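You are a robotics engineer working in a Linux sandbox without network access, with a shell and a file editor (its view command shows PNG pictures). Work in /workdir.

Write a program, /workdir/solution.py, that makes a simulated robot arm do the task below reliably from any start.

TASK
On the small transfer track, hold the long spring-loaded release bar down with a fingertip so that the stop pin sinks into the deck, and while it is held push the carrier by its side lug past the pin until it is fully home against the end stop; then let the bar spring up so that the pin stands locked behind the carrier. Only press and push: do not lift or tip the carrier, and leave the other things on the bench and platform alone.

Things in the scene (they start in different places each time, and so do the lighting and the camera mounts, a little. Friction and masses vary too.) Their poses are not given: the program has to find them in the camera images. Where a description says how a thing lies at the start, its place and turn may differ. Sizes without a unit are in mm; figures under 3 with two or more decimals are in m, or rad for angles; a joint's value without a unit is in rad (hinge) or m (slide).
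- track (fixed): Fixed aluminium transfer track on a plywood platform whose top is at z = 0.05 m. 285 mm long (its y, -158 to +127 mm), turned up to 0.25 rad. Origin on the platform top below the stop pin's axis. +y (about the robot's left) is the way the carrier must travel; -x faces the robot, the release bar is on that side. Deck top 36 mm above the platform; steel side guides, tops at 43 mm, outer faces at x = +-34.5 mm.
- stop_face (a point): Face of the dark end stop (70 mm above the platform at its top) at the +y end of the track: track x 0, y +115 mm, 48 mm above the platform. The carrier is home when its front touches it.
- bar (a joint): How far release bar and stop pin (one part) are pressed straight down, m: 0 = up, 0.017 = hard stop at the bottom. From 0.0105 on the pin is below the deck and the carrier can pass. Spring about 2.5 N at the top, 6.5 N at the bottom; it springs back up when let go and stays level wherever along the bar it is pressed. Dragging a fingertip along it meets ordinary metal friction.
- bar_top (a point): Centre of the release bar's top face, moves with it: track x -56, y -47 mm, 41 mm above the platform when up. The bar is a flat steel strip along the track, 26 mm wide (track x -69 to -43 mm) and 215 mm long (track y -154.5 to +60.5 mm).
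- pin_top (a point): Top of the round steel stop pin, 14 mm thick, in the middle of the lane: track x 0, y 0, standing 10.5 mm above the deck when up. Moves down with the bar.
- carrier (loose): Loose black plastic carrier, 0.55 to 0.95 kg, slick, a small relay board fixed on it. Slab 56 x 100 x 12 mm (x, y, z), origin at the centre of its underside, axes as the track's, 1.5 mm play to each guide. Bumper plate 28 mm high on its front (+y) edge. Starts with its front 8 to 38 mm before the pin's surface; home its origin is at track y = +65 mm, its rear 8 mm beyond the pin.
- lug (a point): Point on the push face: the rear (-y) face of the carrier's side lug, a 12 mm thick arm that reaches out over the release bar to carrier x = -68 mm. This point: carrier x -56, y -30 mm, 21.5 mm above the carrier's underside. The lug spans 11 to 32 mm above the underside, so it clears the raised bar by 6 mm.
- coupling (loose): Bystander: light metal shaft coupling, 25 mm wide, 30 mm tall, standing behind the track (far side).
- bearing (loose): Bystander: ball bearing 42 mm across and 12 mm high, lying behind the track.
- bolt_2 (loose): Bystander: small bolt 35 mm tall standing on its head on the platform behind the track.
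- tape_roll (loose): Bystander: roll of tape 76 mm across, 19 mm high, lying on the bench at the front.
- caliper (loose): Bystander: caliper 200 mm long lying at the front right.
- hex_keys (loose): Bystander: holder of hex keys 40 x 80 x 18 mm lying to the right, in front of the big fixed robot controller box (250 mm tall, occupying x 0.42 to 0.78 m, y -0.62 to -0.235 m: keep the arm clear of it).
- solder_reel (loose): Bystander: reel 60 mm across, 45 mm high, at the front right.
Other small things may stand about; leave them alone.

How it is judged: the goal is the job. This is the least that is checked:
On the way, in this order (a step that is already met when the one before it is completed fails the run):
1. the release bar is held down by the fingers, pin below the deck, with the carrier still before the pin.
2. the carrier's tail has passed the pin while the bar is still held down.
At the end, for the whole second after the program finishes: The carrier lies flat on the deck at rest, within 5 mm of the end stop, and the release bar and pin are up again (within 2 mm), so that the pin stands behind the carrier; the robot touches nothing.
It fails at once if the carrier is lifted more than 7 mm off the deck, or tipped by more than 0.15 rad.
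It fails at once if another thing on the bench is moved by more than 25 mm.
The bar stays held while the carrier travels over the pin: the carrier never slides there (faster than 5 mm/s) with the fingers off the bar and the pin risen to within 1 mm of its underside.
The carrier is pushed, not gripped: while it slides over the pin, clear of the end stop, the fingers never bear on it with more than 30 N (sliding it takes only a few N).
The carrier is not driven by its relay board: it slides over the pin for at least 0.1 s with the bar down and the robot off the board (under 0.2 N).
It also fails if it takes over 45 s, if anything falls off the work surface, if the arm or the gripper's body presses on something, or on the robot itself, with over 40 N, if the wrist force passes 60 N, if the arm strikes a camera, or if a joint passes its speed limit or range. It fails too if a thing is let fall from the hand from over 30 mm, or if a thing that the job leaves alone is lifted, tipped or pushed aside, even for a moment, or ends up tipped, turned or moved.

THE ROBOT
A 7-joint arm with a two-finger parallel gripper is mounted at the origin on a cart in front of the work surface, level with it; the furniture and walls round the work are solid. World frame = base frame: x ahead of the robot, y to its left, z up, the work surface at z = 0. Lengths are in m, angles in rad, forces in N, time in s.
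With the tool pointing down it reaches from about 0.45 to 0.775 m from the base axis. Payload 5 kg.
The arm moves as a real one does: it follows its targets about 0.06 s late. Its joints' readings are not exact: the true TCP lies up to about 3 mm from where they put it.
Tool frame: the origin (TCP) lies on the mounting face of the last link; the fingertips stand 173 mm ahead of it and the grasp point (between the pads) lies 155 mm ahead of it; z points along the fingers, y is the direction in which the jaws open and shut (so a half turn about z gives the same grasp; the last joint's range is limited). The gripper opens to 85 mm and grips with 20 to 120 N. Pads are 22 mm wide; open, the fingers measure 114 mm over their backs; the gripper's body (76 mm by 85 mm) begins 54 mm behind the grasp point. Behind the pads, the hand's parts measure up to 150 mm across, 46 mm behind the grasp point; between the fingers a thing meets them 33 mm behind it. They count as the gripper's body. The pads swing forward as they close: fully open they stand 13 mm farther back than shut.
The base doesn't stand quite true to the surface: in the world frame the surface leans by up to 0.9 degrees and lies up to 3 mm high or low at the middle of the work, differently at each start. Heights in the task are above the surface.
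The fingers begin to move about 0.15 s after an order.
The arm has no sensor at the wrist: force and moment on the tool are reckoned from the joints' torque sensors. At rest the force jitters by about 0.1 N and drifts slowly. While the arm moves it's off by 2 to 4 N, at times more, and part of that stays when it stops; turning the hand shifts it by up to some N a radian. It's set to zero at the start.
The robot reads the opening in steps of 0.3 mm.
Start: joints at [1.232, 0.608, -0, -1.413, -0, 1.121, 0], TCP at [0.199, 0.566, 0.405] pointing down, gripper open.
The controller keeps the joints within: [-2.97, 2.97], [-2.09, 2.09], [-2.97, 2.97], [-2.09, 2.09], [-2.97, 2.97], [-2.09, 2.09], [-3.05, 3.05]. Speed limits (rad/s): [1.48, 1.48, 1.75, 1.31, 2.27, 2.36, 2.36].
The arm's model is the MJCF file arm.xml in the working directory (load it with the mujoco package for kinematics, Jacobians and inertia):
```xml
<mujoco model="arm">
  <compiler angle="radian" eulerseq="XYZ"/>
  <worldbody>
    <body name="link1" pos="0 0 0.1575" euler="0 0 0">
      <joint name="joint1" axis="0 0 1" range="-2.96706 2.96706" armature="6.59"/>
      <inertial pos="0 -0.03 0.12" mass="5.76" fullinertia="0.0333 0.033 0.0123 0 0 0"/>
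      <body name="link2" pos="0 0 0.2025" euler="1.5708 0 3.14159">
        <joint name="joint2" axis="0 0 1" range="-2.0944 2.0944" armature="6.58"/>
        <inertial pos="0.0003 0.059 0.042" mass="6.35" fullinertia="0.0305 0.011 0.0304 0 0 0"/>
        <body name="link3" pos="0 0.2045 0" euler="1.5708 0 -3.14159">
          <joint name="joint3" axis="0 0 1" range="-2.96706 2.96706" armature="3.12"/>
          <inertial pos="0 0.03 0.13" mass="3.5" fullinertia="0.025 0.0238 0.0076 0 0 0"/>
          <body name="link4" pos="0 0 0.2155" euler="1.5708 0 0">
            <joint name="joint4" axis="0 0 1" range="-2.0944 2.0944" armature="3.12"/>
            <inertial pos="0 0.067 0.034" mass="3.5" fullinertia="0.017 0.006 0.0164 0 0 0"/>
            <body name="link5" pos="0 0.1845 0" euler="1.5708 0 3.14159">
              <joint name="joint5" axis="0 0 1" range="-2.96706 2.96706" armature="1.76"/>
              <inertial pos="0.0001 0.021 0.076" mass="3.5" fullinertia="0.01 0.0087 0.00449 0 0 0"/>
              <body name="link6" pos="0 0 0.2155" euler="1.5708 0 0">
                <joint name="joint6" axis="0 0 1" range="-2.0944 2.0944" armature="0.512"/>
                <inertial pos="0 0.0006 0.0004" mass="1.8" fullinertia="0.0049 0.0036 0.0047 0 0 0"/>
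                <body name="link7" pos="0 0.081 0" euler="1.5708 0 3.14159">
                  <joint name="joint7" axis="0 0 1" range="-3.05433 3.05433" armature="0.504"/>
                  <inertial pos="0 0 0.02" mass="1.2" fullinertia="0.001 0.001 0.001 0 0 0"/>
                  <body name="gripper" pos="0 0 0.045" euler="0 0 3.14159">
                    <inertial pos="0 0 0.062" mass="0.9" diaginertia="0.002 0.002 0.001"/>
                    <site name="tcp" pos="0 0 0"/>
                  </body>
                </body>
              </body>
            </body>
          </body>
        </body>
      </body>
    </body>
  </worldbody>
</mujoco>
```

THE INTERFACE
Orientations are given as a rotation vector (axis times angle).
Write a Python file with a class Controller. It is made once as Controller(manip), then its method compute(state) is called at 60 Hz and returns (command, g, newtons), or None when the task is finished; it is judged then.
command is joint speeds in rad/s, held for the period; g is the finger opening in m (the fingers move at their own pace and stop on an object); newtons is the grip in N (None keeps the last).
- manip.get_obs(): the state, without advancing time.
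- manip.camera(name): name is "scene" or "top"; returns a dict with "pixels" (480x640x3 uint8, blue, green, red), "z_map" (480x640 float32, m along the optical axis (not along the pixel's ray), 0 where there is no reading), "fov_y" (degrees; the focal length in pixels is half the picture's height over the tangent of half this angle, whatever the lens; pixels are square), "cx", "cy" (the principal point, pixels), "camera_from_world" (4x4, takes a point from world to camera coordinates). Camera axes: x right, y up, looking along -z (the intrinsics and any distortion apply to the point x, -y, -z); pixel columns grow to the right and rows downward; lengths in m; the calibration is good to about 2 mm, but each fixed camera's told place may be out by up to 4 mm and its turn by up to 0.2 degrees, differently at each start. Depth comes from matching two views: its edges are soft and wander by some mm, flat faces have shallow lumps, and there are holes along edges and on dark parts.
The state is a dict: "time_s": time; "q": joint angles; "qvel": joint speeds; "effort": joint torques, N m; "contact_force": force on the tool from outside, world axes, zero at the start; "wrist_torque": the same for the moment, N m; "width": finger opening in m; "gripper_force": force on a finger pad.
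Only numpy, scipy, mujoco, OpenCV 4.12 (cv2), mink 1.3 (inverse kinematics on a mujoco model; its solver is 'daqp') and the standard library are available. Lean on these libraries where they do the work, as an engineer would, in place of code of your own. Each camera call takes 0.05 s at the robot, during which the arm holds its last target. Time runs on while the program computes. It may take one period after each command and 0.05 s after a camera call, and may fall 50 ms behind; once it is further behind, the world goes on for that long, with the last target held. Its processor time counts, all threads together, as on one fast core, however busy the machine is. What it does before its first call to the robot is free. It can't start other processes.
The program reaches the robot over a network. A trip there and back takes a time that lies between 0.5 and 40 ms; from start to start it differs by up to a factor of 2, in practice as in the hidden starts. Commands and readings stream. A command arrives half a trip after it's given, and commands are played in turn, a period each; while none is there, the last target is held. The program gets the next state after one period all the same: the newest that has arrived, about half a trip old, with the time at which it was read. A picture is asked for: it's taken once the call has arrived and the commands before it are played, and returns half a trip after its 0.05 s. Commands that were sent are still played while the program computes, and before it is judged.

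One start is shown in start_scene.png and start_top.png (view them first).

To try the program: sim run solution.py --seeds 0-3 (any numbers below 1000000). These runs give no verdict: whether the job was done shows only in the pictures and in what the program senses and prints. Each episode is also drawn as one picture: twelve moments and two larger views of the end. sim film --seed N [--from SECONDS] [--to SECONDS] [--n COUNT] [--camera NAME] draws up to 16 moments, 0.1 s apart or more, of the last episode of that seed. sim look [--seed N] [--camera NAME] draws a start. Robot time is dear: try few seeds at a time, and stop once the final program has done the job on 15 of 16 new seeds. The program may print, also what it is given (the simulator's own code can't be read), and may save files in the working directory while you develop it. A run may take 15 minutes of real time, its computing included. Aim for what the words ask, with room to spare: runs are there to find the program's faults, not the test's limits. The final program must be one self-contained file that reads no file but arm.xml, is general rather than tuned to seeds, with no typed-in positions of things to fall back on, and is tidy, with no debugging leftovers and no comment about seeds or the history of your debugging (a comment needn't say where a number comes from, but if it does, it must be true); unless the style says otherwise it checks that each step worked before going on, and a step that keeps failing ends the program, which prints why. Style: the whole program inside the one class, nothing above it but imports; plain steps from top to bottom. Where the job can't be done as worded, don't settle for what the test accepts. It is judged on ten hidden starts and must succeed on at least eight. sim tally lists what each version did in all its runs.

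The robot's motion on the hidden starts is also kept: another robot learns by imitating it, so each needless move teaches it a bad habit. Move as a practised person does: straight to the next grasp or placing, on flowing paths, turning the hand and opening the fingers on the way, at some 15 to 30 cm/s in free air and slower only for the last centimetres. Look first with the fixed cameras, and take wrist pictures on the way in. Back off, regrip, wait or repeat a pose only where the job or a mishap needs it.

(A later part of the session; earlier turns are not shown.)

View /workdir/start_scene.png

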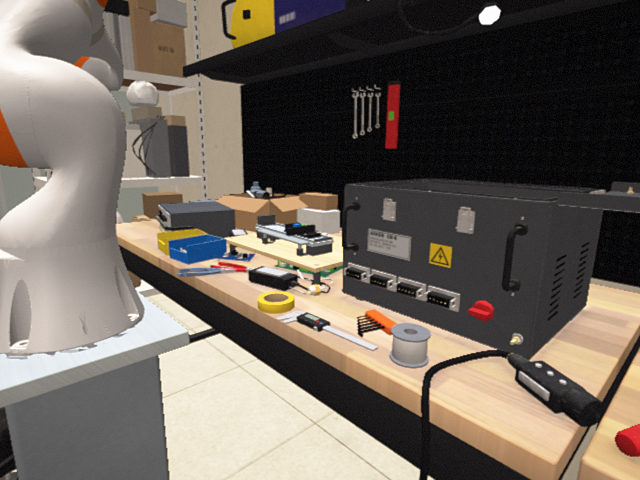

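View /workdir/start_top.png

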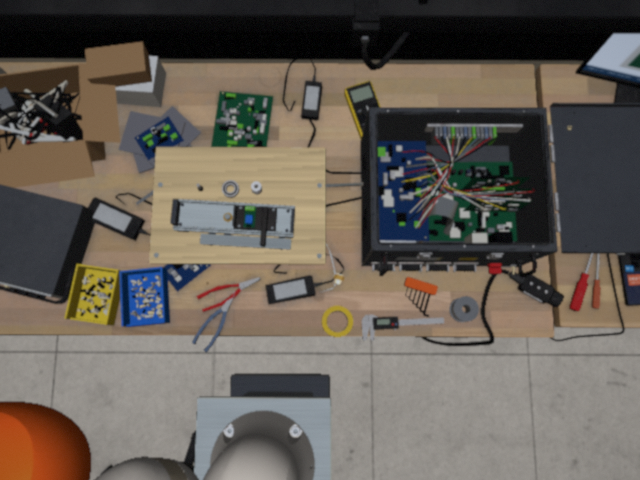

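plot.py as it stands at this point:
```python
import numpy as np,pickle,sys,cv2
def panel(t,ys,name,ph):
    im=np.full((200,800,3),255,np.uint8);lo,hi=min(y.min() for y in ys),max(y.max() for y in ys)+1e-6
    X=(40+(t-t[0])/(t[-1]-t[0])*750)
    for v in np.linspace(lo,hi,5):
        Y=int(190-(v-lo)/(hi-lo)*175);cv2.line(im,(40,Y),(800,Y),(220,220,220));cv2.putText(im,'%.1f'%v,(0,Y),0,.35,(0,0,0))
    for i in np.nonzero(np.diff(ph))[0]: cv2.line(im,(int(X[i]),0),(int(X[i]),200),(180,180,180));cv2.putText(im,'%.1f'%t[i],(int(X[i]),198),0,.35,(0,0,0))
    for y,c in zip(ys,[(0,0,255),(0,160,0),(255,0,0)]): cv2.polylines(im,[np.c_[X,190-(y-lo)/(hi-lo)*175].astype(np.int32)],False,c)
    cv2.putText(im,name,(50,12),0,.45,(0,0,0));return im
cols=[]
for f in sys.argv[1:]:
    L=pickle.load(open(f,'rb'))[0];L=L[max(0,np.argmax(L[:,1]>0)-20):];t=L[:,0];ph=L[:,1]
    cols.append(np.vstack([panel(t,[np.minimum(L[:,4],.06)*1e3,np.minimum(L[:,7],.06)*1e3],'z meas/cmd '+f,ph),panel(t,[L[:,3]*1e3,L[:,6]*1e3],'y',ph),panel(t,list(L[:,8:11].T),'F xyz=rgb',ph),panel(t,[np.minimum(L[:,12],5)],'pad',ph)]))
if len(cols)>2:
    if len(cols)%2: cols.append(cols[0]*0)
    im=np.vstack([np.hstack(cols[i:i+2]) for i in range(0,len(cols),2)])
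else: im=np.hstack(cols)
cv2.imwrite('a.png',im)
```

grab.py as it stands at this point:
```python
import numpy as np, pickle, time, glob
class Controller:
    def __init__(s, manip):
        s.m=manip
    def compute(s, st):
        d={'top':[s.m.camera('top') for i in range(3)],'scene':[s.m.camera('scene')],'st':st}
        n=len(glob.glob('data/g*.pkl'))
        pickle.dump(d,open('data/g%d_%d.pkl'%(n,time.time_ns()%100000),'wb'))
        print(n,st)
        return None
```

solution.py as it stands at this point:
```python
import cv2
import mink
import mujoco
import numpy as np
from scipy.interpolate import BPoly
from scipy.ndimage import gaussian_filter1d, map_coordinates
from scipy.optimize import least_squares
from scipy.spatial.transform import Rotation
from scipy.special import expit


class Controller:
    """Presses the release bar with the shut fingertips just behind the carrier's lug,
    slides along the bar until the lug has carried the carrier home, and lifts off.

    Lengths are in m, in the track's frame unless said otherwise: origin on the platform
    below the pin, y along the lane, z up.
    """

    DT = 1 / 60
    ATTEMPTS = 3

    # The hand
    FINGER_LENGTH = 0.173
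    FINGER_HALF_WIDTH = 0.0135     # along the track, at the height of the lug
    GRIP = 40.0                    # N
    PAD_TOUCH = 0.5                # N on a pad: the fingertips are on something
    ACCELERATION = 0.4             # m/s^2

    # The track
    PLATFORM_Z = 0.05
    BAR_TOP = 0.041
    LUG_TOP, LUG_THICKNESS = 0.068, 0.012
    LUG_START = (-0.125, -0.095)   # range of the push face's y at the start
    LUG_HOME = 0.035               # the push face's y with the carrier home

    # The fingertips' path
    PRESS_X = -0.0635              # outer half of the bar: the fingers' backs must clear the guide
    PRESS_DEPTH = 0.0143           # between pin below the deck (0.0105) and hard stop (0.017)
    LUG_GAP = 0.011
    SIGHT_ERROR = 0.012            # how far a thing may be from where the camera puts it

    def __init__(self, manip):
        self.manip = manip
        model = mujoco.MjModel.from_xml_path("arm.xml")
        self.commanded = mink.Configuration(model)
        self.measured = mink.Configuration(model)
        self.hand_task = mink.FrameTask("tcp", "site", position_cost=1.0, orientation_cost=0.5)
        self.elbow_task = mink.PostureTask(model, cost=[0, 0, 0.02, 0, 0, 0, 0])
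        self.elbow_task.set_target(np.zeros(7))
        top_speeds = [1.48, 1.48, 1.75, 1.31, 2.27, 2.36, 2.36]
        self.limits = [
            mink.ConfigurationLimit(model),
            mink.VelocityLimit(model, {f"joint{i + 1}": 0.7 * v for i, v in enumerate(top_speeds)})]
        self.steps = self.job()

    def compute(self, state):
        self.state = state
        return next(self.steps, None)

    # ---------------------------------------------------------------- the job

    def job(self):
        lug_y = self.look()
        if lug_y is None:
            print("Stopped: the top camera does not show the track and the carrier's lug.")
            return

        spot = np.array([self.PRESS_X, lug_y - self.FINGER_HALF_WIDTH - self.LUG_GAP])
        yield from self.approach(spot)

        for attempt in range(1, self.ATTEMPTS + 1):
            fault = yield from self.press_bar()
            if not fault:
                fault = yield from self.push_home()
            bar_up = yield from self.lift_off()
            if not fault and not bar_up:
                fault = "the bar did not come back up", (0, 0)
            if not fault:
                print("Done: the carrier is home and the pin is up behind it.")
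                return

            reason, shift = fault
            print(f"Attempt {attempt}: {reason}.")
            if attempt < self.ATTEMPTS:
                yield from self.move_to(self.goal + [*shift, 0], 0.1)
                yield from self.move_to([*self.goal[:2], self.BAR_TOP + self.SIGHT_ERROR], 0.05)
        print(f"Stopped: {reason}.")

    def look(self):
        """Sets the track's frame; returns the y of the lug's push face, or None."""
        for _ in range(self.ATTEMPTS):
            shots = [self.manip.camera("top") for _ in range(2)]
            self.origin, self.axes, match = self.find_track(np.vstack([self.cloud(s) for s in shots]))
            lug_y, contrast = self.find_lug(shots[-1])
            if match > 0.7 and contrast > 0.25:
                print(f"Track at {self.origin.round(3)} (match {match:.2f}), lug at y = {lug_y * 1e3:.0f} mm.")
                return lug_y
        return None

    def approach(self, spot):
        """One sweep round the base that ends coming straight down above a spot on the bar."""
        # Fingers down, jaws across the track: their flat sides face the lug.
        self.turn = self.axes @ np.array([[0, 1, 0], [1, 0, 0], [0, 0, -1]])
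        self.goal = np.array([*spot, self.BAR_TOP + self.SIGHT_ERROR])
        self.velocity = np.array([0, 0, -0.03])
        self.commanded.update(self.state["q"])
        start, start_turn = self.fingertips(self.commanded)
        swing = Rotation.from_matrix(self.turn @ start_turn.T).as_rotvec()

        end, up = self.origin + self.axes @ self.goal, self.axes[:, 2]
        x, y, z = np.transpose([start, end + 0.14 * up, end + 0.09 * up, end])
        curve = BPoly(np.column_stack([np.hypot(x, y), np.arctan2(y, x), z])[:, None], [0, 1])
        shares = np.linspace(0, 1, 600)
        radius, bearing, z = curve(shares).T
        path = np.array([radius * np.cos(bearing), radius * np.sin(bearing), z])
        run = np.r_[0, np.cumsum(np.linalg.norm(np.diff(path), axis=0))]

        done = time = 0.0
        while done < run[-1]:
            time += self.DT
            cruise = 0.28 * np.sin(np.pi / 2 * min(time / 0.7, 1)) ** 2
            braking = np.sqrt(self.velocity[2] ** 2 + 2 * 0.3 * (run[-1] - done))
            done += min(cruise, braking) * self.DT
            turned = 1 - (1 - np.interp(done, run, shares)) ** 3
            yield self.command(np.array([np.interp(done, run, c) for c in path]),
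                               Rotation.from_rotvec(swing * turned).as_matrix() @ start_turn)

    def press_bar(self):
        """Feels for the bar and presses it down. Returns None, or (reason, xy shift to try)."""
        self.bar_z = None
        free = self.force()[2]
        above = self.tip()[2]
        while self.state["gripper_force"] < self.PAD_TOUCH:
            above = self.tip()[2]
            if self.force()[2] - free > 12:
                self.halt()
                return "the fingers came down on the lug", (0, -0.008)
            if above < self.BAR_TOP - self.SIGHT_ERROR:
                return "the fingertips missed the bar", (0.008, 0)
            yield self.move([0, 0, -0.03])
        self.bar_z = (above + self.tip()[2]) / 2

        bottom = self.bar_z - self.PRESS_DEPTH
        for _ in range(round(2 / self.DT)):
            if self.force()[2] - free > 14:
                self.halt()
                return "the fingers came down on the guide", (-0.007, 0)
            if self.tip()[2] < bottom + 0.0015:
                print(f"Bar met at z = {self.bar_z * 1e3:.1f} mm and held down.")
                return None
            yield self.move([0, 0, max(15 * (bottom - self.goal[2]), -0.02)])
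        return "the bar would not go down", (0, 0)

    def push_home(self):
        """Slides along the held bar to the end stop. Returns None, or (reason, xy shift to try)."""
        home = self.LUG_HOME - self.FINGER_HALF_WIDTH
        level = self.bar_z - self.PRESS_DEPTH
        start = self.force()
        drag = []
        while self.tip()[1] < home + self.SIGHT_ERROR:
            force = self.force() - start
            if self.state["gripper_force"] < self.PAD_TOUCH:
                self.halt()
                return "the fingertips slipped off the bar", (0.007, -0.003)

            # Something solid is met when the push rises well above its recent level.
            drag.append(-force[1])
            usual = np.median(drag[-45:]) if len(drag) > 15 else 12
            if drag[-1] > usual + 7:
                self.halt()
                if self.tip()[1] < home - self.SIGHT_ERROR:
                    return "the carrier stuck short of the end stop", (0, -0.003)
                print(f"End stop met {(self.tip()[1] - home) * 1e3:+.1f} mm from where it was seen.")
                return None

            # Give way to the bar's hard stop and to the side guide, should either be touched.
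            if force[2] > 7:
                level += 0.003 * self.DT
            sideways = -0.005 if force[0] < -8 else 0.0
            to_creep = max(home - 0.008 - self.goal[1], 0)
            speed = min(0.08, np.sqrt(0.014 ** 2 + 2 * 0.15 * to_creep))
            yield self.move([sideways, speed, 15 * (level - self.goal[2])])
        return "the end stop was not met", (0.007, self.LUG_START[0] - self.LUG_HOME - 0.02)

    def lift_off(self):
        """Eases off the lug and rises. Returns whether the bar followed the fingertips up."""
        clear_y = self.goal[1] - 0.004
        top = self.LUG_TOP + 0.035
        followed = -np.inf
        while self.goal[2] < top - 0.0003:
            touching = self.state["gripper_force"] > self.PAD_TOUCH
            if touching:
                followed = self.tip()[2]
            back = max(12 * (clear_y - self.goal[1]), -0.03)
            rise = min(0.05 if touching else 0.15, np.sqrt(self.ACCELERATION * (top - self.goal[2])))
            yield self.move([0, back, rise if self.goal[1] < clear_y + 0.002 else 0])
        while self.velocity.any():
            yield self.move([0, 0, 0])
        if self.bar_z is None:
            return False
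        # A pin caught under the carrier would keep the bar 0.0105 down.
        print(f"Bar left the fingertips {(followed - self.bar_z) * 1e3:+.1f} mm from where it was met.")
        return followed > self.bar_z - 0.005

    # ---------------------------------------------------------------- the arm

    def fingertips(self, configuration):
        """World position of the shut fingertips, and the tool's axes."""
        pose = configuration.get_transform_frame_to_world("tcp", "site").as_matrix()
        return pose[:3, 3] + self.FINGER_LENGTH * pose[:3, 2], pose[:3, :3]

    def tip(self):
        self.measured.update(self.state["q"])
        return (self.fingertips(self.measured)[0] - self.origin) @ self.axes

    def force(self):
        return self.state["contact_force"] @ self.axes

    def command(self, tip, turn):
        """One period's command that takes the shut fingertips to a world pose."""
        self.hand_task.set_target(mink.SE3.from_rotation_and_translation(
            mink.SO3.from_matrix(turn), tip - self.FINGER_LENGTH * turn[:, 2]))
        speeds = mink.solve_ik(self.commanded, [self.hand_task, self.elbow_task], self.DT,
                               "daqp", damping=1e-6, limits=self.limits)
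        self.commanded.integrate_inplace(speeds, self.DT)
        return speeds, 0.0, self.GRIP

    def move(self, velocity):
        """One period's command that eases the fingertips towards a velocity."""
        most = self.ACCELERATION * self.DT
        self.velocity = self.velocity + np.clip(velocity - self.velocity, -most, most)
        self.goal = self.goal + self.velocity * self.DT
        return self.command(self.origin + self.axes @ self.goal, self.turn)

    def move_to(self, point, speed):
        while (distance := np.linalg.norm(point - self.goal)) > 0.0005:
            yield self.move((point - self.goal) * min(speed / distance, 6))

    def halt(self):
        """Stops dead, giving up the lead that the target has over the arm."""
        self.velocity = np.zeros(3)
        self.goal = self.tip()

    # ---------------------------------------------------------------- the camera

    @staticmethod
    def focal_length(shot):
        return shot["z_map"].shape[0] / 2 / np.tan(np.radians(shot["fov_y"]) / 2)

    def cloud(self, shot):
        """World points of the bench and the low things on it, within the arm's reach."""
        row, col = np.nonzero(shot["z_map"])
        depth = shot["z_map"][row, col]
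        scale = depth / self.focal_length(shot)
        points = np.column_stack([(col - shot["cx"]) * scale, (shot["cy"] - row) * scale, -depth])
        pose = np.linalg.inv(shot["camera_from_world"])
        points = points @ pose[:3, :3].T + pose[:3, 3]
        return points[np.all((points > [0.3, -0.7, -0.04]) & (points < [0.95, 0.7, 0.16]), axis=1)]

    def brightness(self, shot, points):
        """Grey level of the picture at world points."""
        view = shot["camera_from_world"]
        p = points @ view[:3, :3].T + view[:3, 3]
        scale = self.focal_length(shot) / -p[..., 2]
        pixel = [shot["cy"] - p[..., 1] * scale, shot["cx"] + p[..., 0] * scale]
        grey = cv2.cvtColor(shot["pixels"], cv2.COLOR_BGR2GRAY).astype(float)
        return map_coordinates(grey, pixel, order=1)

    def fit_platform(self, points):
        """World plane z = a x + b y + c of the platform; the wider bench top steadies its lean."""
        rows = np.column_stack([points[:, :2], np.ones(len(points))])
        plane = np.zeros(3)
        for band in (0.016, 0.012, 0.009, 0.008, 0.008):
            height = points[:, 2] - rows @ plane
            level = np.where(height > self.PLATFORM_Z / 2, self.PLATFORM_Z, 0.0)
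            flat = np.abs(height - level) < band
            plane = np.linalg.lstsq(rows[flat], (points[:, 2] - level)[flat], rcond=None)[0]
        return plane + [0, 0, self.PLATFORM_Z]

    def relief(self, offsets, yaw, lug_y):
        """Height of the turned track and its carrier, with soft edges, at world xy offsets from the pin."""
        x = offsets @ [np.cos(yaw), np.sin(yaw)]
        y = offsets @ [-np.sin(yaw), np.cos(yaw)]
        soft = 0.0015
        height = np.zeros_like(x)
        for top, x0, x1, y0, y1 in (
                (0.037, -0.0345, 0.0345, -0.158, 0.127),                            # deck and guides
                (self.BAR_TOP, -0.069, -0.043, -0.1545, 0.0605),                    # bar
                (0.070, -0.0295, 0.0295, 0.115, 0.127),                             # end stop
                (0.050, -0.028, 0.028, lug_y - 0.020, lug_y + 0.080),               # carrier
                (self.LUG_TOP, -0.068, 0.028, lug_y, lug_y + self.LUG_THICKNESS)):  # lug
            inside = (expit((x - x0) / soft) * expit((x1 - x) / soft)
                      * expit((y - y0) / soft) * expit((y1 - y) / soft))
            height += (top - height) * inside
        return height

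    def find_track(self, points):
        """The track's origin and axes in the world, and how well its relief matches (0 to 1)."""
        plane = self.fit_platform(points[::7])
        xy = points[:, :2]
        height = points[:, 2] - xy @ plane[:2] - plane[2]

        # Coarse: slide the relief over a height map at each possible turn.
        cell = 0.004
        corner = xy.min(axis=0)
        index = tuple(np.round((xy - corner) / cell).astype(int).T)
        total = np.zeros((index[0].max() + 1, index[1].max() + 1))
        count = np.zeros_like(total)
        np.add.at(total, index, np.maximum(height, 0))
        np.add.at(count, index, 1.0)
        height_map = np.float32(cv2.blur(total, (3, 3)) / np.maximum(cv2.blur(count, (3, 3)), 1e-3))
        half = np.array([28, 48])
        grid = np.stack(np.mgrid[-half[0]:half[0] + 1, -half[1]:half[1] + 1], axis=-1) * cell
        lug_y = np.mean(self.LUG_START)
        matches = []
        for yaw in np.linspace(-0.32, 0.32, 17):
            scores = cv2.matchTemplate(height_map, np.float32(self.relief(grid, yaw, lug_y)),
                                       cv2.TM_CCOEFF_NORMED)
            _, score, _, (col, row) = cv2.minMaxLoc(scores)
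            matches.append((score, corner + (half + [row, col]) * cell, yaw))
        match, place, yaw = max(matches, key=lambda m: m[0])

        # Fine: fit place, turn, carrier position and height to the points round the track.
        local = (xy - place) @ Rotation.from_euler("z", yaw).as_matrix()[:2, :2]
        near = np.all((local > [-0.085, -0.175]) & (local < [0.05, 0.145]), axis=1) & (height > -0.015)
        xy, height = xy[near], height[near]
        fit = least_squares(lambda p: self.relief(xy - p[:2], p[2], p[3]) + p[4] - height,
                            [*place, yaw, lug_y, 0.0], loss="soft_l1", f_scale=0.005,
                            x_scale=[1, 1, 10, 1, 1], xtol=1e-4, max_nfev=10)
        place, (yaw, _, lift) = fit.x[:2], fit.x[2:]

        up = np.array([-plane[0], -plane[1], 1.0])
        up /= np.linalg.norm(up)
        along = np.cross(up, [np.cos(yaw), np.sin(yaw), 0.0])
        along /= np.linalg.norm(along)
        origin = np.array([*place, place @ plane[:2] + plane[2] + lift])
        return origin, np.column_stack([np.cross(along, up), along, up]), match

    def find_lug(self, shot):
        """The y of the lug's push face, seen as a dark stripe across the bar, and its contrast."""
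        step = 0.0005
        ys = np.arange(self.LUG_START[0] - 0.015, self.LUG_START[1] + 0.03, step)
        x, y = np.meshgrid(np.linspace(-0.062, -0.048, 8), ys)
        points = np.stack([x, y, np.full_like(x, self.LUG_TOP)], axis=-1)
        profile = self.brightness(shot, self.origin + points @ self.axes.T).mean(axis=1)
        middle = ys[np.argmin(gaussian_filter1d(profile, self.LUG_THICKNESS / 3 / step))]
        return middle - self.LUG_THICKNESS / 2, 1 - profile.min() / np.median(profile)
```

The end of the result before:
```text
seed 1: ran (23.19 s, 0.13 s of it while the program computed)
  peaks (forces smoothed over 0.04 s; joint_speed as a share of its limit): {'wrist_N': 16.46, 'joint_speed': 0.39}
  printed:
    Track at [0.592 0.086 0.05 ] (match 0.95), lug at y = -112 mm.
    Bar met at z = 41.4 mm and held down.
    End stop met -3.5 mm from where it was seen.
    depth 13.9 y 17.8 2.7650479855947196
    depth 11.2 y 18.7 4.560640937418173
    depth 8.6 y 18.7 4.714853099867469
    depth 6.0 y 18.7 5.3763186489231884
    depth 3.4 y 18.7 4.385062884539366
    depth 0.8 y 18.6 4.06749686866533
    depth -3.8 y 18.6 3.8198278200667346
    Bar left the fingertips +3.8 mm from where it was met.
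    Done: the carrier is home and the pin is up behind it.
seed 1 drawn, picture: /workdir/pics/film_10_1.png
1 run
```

```bash
cd /workdir; sed -i 's/FINGER_HALF_WIDTH = 0.0135 /FINGER_HALF_WIDTH = 0.012  /; s/LUG_GAP = 0.011/LUG_GAP = 0.012/; s/PRESS_DEPTH = 0.0143 /PRESS_DEPTH = 0.014  /' solution.py; rm data/d*; python mkdev.py False; sim run dev.py --seeds 0,2,4,5; python plot.py data/d*.pkl
cat > fin.py <<'E'
import numpy as np,pickle,glob,cv2
from solution import Controller
c=Controller(None);ims=[]
for f in sorted(glob.glob('data/d*.pkl')):
    L,s,o,A=pickle.load(open(f,'rb'))
    x,y=np.meshgrid(np.arange(.06,-.09,-.0005),np.arange(.15,-.18,-.0005),indexing='ij')
    im=cv2.cvtColor(c.brightness(s,o+np.stack([x,y,0*x+.045],-1)@A.T).astype(np.uint8),cv2.COLOR_GRAY2BGR)
    P=(c.cloud(s)-o)@A;k=(abs(P[:,0]+.056)<.007)&(P[:,1]>-.14)&(P[:,1]<.02)
    cv2.putText(im,'%s bar z %.1f'%(f,np.median(P[k,2])*1e3),(5,15),0,.5,(0,0,255));ims.append(im)
if len(ims)%2: ims.append(im*0)
cv2.imwrite('b.png',np.vstack([np.hstack(ims[i:i+2]) for i in range(0,len(ims),2)]))
E
python fin.py
```

View /workdir/a.png

View /workdir/b.png

```text
seed 0: ran (13.92 s, 0.17 s of it while the program computed)
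  peaks (forces smoothed over 0.04 s; joint_speed as a share of its limit): {'wrist_N': 17.18, 'joint_speed': 0.71}
  printed:
    Track at [0.632 0.087 0.059] (match 0.94), lug at y = -99 mm.
    Bar met at z = 36.9 mm and held down.
    End stop met -1.7 mm from where it was seen.
    Bar left the fingertips -0.1 mm from where it was met.
    Done: the carrier is home and the pin is up behind it.
seed 2: ran (13.37 s, 0.14 s of it while the program computed)
  peaks (forces smoothed over 0.04 s; joint_speed as a share of its limit): {'wrist_N': 15.2, 'joint_speed': 0.68}
  printed:
    Track at [0.56  0.112 0.053] (match 0.94), lug at y = -107 mm.
    Bar met at z = 41.4 mm and held down.
    End stop met -4.9 mm from where it was seen.
    Bar left the fingertips -1.0 mm from where it was met.
    Done: the carrier is home and the pin is up behind it.
seed 4: ran (13.67 s, 0.17 s of it while the program computed)
  peaks (forces smoothed over 0.04 s; joint_speed as a share of its limit): {'wrist_N': 18.07, 'joint_speed': 0.66}
  printed:
    Track at [0.549 0.096 0.054] (match 0.94), lug at y = -118 mm.
    Bar met at z = 39.9 mm and held down.
    End stop met -5.3 mm from where it was seen.
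    Bar left the fingertips -0.1 mm from where it was met.
    Done: the carrier is home and the pin is up behind it.
seed 5: ran (14.17 s, 0.2 s of it while the program computed)
  peaks (forces smoothed over 0.04 s; joint_speed as a share of its limit): {'wrist_N': 15.3, 'joint_speed': 0.49}
  printed:
    Track at [0.593 0.047 0.052] (match 0.94), lug at y = -115 mm.
    Bar met at z = 40.9 mm and held down.
    End stop met -1.7 mm from where it was seen.
    Bar left the fingertips -0.1 mm from where it was met.
    Done: the carrier is home and the pin is up behind it.
seed 0 drawn, picture: /workdir/pics/film_14_0.png
seed 2 drawn, picture: /workdir/pics/film_14_2.png
seed 4 drawn, picture: /workdir/pics/film_14_4.png
seed 5 drawn, picture: /workdir/pics/film_14_5.png
4 run
```

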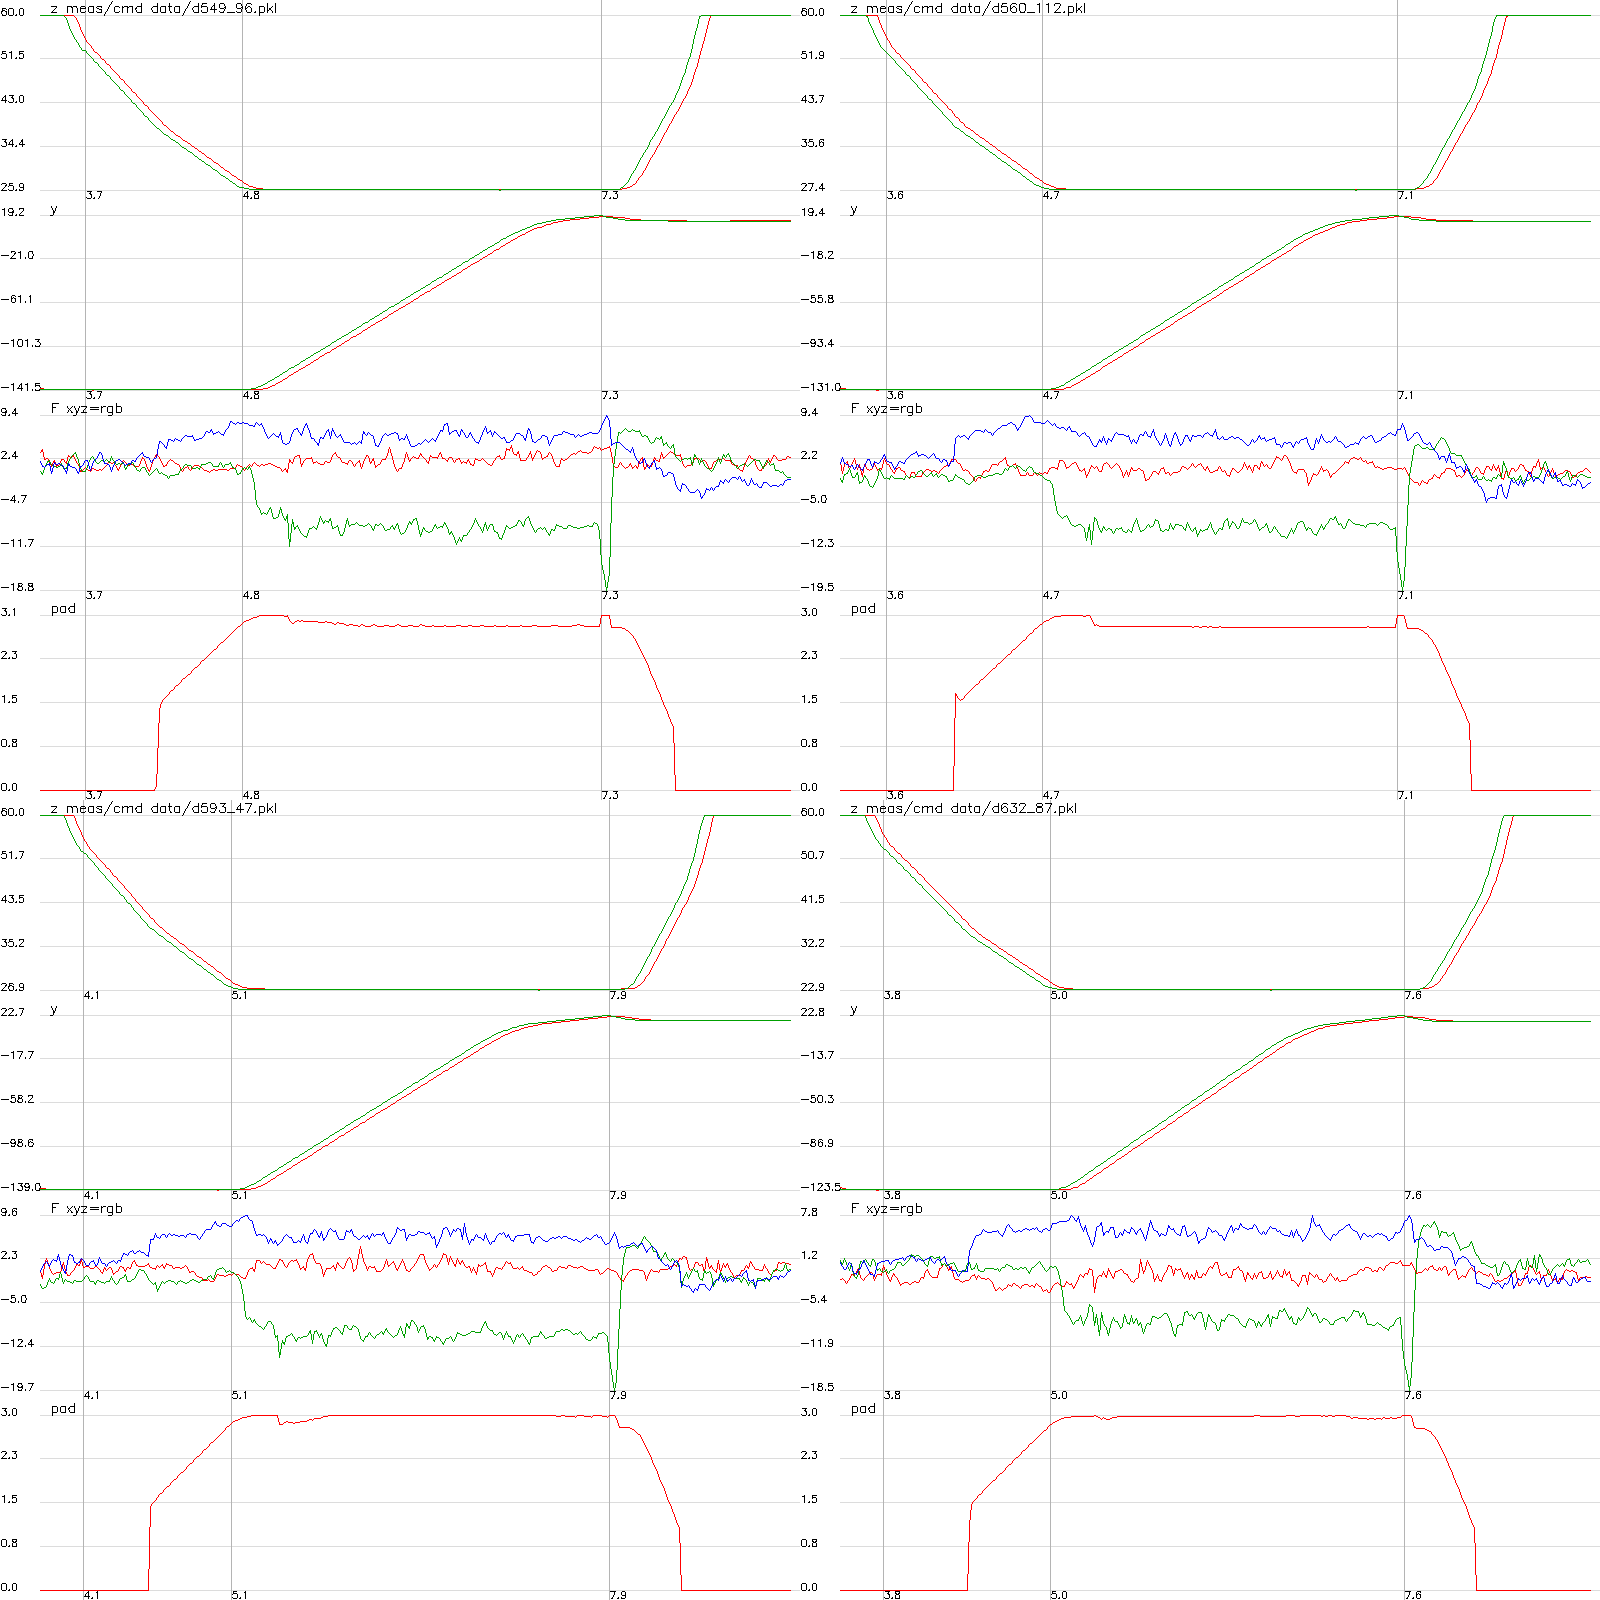

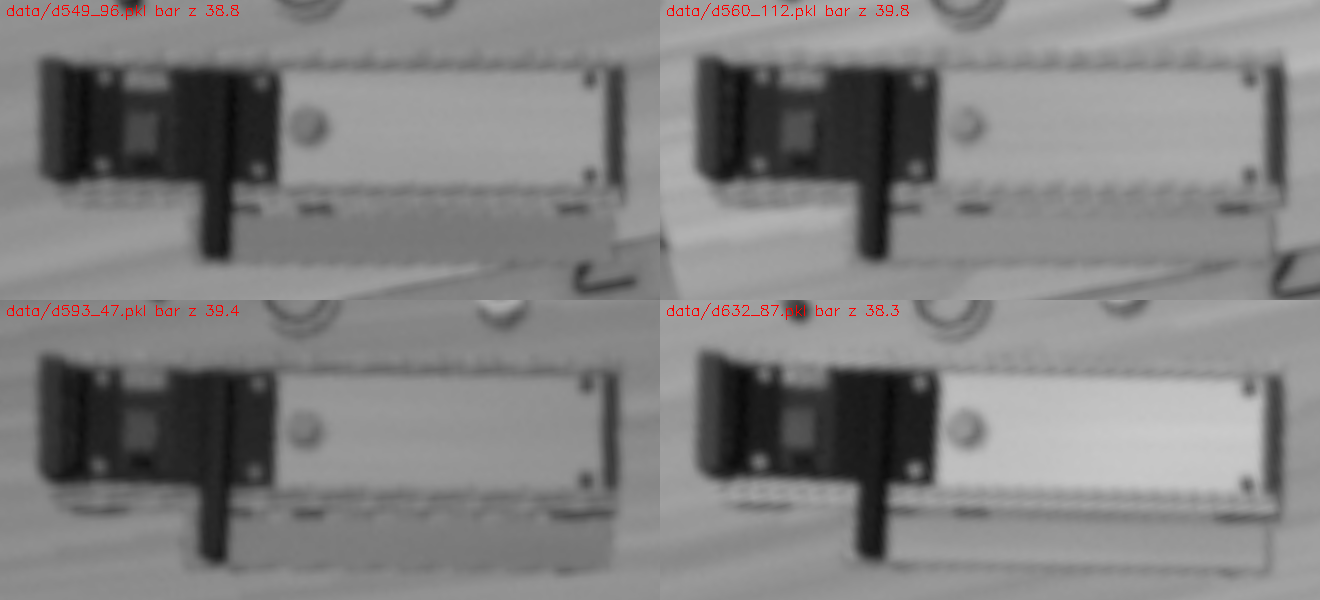

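```bash
cd /workdir; cat > t4.py <<'E'
import numpy as np,pickle,glob,cv2,time,sys
from scipy.ndimage import map_coordinates
from solution import Controller
np.set_printoptions(precision=1,suppress=True,linewidth=200)
c=Controller(None);ims=[]
def samp(s,P):
    V=s['camera_from_world'];p=P@V[:3,:3].T+V[:3,3];k=c.focal_length(s)/-p[...,2]
    return np.stack([map_coordinates(s['pixels'][...,i].astype(float),[s['cy']-p[...,1]*k,s['cx']+p[...,0]*k],order=3) for i in range(3)],-1)
for f in sorted(glob.glob('data/g*.pkl')):
    d=pickle.load(open(f,'rb'));S=d['top']
    for pair in ((0,1),(1,2)):
        it=iter([S[i] for i in pair]*3)
        c.manip=type('M',(),{'camera':lambda s,n:next(it)})();t=time.process_time();c.look();t=time.process_time()-t
        o,A=c.origin,c.axes;s=S[1]
        x,y=np.meshgrid(np.arange(-.016,.0161,.0005),np.arange(-.016,.0161,.0005),indexing='ij')
        I=samp(s,o+np.stack([x,y,0*x+.036],-1)@A.T);ch=(I[...,2]-I[...,0])/I.sum(-1)
        best=max(((np.sum(ch*(w:=np.exp(-((np.hypot(x-a,y-b)-.009)/.002)**2)))/w.sum(),a,b) for a in np.arange(-.006,.006,.00025) for b in np.arange(-.006,.006,.00025)))
        ye=[]
        for y0,y1 in((-.15,-.06),(-.02,.1)):
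            xs=np.arange(.025,.045,.00025);x,y=np.meshgrid(xs,np.linspace(y0,y1,60),indexing='ij')
            I=samp(s,o+np.stack([x,y,0*x+.043],-1)@A.T);g=np.gradient(((I[...,2]-I[...,0])/I.sum(-1)).mean(1));ye.append(xs[np.argmax(cv2.GaussianBlur(g,(1,21),4))]*1e3-34.5)
        print('   ring',np.array(best[1:])*1e3,'far edge',np.array(ye),round(t,2))
E
python t4.py | grep ring; cp solution.py v1.py
python - <<'E'
s=open('solution.py').read()
a=s.index("    def relief(");b=s.index("    def find_track(")
s=s[:a]+'''    def relief(self, pose, xy, height=0.0, slant=np.zeros(2)):
        """Heights that the camera should see at world xy, for pose = (pin x, pin y, turn, lug y).

        A ray that ended at (xy, height) and runs `slant` sideways per unit of rise shows a part
        if it is within the part's outline there or at the level of the part's top.
        """
        turn = Rotation.from_euler("z", pose[2]).as_matrix()[:2, :2]
        local, slant, lug_y = (xy - pose[:2]) @ turn, slant @ turn, pose[3]
        soft = 0.0015
        seen = np.zeros(xy.shape[:-1])
        for top, low, high in (
                (0.037, (-0.0345, -0.158), (0.0345, 0.127)),                            # deck, guides
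                (self.BAR_TOP, (-0.069, -0.1545), (-0.043, 0.0605)),                    # bar
                (0.070, (-0.0295, 0.115), (0.0295, 0.127)),                             # end stop
                (0.050, (-0.028, lug_y - 0.020), (0.028, lug_y + 0.080)),               # carrier
                (self.LUG_TOP, (-0.068, lug_y), (0.028, lug_y + self.LUG_THICKNESS))):  # lug
            at_top = local + slant * (top - height)
            inside = (expit((np.maximum(local, at_top) - low) / soft)
                      * expit((high - np.minimum(local, at_top)) / soft))
            seen += (top - seen) * inside[..., 0] * inside[..., 1]
        return seen

'''+s[b:]
s=s.replace("def find_track(self, points):","def find_track(self, shots):")
s=s.replace("        plane = self.fit_platform(points[::7])","        points = np.vstack([self.cloud(shot) for shot in shots])\n        plane = self.fit_platform(points[::7])")
s=s.replace("self.find_track(np.vstack([self.cloud(s) for s in shots]))","self.find_track(shots)")
s=s.replace('''            scores = cv2.matchTemplate(height_map, np.float32(self.relief(grid, yaw, lug_y)),
                                       cv2.TM_CCOEFF_NORMED)''','''            template = np.float32(self.relief([0, 0, yaw, lug_y], grid))
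            scores = cv2.matchTemplate(height_map, template, cv2.TM_CCOEFF_NORMED)''')
s=s.replace('''        fit = least_squares(lambda p: self.relief(xy - p[:2], p[2], p[3]) + p[4] - height,''','''        to_camera = np.linalg.inv(shots[0]["camera_from_world"])[:3, 3] - points[near]
        slant = to_camera[:, :2] / to_camera[:, 2:]
        fit = least_squares(lambda p: self.relief(p, xy, height[:, None], slant) + p[4] - height,''')
open('solution.py','w').write(s)
E
echo; python t4.py
```

```text
   ring [-1.5 -1.5] far edge [-2.  0.] 0.73
   ring [-1.2 -2. ] far edge [-1.5  0.5] 0.6
   ring [-1.2 -1. ] far edge [-0.2  0. ] 0.58
   ring [-1.5 -1.2] far edge [-1.  0.] 0.66
   ring [-2.2  0. ] far edge [-3.5 -2. ] 0.58
   ring [-2.5  0.3] far edge [-3.2 -2.2] 0.68
   ring [-2.5 -1.2] far edge [-4. -1.] 0.7
   ring [-2.5 -1. ] far edge [-4. -1.] 0.72
   ring [-2.7 -0.7] far edge [-3. -2.] 0.74
   ring [-2.7 -1.5] far edge [-3.5 -1.7] 0.76
   ring [-1.7 -2. ] far edge [-0.7 -0.5] 0.7
   ring [-2.  -1.7] far edge [-1.  -0.5] 0.73

Track at [0.5 0.1 0.1] (match 0.94), lug at y = -112 mm.
   ring [-0.7  0.5] far edge [-1.   0.8] 0.77
Track at [0.5 0.1 0.1] (match 0.94), lug at y = -112 mm.
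   ring [-0.7  0.3] far edge [-0.7  1. ] 0.69
Track at [0.6 0.1 0.1] (match 0.94), lug at y = -106 mm.
   ring [-1.  0.] far edge [0.3 0.3] 0.65
Track at [0.6 0.1 0.1] (match 0.95), lug at y = -106 mm.
   ring [-1.  -0.2] far edge [-0.5  0.5] 0.87
Track at [0.6 0.1 0. ] (match 0.95), lug at y = -110 mm.
   ring [-2.   1.5] far edge [-3.2 -1.7] 0.83
Track at [0.6 0.1 0. ] (match 0.95), lug at y = -110 mm.
   ring [-2.   1.8] far edge [-3.2 -1.7] 0.82
Track at [0.6 0.1 0.1] (match 0.94), lug at y = -98 mm.
   ring [-2.   0.5] far edge [-3.  -0.7] 0.77
Track at [0.6 0.1 0.1] (match 0.94), lug at y = -98 mm.
   ring [-2.   0.5] far edge [-2.7 -0.7] 0.76
Track at [0.6 0.  0.1] (match 0.94), lug at y = -113 mm.
   ring [-1.7  1.3] far edge [-2.2 -0.7] 0.95
Track at [0.6 0.  0.1] (match 0.94), lug at y = -113 mm.
   ring [-2.   0.8] far edge [-2.5 -1. ] 0.91
Track at [0.5 0.1 0.1] (match 0.94), lug at y = -116 mm.
   ring [-1.2 -0.7] far edge [-0.2  0. ] 0.83
Track at [0.5 0.1 0.1] (match 0.95), lug at y = -115 mm.
   ring [-1.5 -0.5] far edge [-0.7  0. ] 0.74
```

```bash
cd /workdir; python - <<'E'
s=open('solution.py').read()
def rep(a,b):
    global s
    assert s.count(a)==1,a
    s=s.replace(a,b)
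rep("PRESS_X = -0.0635 ","PRESS_X = -0.0645 ")
rep("slides along the bar until the lug has carried the carrier home, and lifts off.","slides along the bar, pushing the lug, until the carrier is home, and lifts off.")
rep("""    below the pin, y along the lane, z up.
""","""    below the pin, y along the lane, z up. A step that fails returns a fault: the reason, and
    the xy shift with which to press again (None if trying again would not help).
""")
rep("        self.steps = self.job()\n","        self.bar_z = None          # height of the raised bar, once it has been felt\n        self.steps = self.job()\n")
rep('''        yield from self.approach(spot)

        for attempt in range(1, self.ATTEMPTS + 1):
            fault = yield from self.press_bar()
            if not fault:
                fault = yield from self.push_home()
            bar_up = yield from self.lift_off()
            if not fault and not bar_up:
                fault = "the bar did not come back up", (0, 0)
            if not fault:
                print("Done: the carrier is home and the pin is up behind it.")
                return

            reason, shift = fault
            print(f"Attempt {attempt}: {reason}.")
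            if attempt < self.ATTEMPTS:
                yield from self.move_to(self.goal + [*shift, 0], 0.1)
                yield from self.move_to([*self.goal[:2], self.BAR_TOP + self.SIGHT_ERROR], 0.05)
        print(f"Stopped: {reason}.")
''','''        fault = yield from self.approach(spot)
        if fault:
            print(f"Stopped: {fault[0]}.")
            return

        for attempt in range(1, self.ATTEMPTS + 1):
            fault = yield from self.press_bar()
            if not fault:
                fault = yield from self.push_home()
            released_z = yield from self.lift_off()
            if not fault:
                fault = self.check_bar_up(released_z)
            if not fault:
                print("Done: the carrier is home and the pin is up behind it.")
                return

            reason, shift = fault
            if shift is None or attempt == self.ATTEMPTS:
                print(f"Stopped: {reason}.")
                return
            print(f"Trying again: {reason}.")
            yield from self.move_to(self.goal + [*shift, 0], 0.1)
            yield from self.move_to([*self.goal[:2], self.BAR_TOP + self.SIGHT_ERROR], 0.08)
''')
rep('''            time += self.DT
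''','''            if np.linalg.norm(self.force()) > 25:
                return "the hand met something on the way to the bar", None
            time += self.DT
''')
rep('''.as_matrix() @ start_turn)
''','''.as_matrix() @ start_turn)
        if self.state["width"] > 0.003:
            return "the fingers did not shut", None
        return None
''')
a=s.index("    def press_bar(");b=s.index("    # ---------------------------------------------------------------- the arm")
s=s[:a]+'''    def press_bar(self):
        """Feels for the bar and presses it down until the pin is below the deck."""
        lowest = self.BAR_TOP - self.SIGHT_ERROR if self.bar_z is None else self.bar_z - self.PRESS_DEPTH
        free = self.force()[2]
        above = self.tip()[2]
        while self.state["gripper_force"] < self.PAD_TOUCH:
            above = self.tip()[2]
            if self.force()[2] - free > 14:
                self.halt()
                return "something is in the fingers' way", (-0.004, -0.006)
            if above < lowest:
                return "the fingertips missed the bar", (0.01, 0)
            yield self.move([0, 0, -0.03])
        bar_z = (above + self.tip()[2]) / 2 if self.bar_z is None else self.bar_z

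        bottom = bar_z - self.PRESS_DEPTH
        deadline = self.state["time_s"] + 2
        while self.tip()[2] > bottom + 0.0012:
            if self.force()[2] - free > 14 or self.state["time_s"] > deadline:
                self.halt()
                return "the fingers were stopped before the bar was down", (-0.008, 0)
            yield self.move([0, 0, max(15 * (bottom - self.goal[2]), -0.02)])
        self.bar_z = bar_z
        print(f"Bar met at z = {bar_z * 1e3:.1f} mm and held down.")
        return None

    def push_home(self):
        """Slides along the held bar, pushing the lug, until the end stop is felt."""
        home = self.LUG_HOME - self.FINGER_HALF_WIDTH
        level = self.bar_z - self.PRESS_DEPTH
        start = self.force()
        pushes = []
        while (past_home := self.tip()[1] - home) < self.SIGHT_ERROR:
            if self.state["gripper_force"] < self.PAD_TOUCH:
                self.halt()
                return "the fingertips slipped off the bar", (0.008, -0.003)

            # Near home, a small rise above the steady sliding force is the end stop.
            force = self.force() - start
            pushes.append(-force[1])
            near_home = past_home > -self.SIGHT_ERROR
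            limit = np.median(pushes[-45:]) + 7 if near_home and len(pushes) > 30 else 24
            if pushes[-1] > limit:
                self.halt()
                if not near_home:
                    return "the carrier stuck short of the end stop", (0, -0.003)
                print(f"End stop met {past_home * 1e3:+.1f} mm from where it was seen.")
                return None

            # Give way to the bar's hard stop and to the side guide, should either be touched.
            if force[2] > 7:
                level += 0.003 * self.DT
            sideways = -0.005 if force[0] < -8 else 0.0
            to_creep = max(home - 0.008 - self.goal[1], 0)
            speed = min(0.08, np.sqrt(0.014 ** 2 + 2 * 0.15 * to_creep))
            yield self.move([sideways, speed, 15 * (level - self.goal[2])])
        return "the end stop was not met", None

    def lift_off(self):
        """Eases off the lug and rises clear. Returns the height at which the bar was last felt."""
        clear_y = self.goal[1] - 0.004
        top = self.LUG_TOP + 0.035
        released_z = self.tip()[2]
        while self.goal[2] < top - 0.0003:
            touching = self.state["gripper_force"] > self.PAD_TOUCH
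            if touching:
                released_z = self.tip()[2]
            back = max(12 * (clear_y - self.goal[1]), -0.03)
            rise = min(0.05 if touching else 0.15, np.sqrt(self.ACCELERATION * (top - self.goal[2])))
            yield self.move([0, back, rise if self.goal[1] < clear_y + 0.002 else 0])
        while self.velocity.any():
            yield self.move([0, 0, 0])
        return released_z

    def check_bar_up(self, released_z):
        """A free bar follows the fingertips right up; a pin under the carrier keeps it 0.0105 down."""
        print(f"Bar left the fingertips {(released_z - self.bar_z) * 1e3:+.1f} mm from where it was met.")
        if released_z < self.bar_z - 0.005:
            return "the bar did not come back up", None
        return None

'''+s[b:]
open('solution.py','w').write(s)
E
rm data/d*; python mkdev.py False "Base.PRESS_X=-0.056"; sim run dev.py --seeds 0; mv data/d6* data/d1.pkl; python mkdev.py False "Base.PRESS_X=-0.088"; sim run dev.py --seeds 2;  python plot.py data/d*.pkl
```

View /workdir/a.png

```text
seed 0: ran (18.02 s, 0.17 s of it while the program computed)
  peaks (forces smoothed over 0.04 s; joint_speed as a share of its limit): {'wrist_N': 32.08, 'joint_speed': 0.71}
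  printed:
    Track at [0.632 0.086 0.058] (match 0.94), lug at y = -98 mm.
    Trying again: the fingers were stopped before the bar was down.
    Bar met at z = 38.1 mm and held down.
    End stop met -0.8 mm from where it was seen.
    Bar left the fingertips -0.1 mm from where it was met.
    Done: the carrier is home and the pin is up behind it.
seed 0 drawn, picture: /workdir/pics/film_15_0.png
1 run
seed 2: ran (20.01 s, 0.17 s of it while the program computed)
  peaks (forces smoothed over 0.04 s; joint_speed as a share of its limit): {'wrist_N': 36.51, 'joint_speed': 0.45}
  printed:
    Track at [0.559 0.111 0.052] (match 0.94), lug at y = -106 mm.
    Bar met at z = 32.9 mm and held down.
    Trying again: the carrier stuck short of the end stop.
    Bar met at z = 32.9 mm and held down.
    Trying again: the fingertips slipped off the bar.
    Stopped: the fingers were stopped before the bar was down.
seed 2 drawn, picture: /workdir/pics/film_16_2.png
1 run
```

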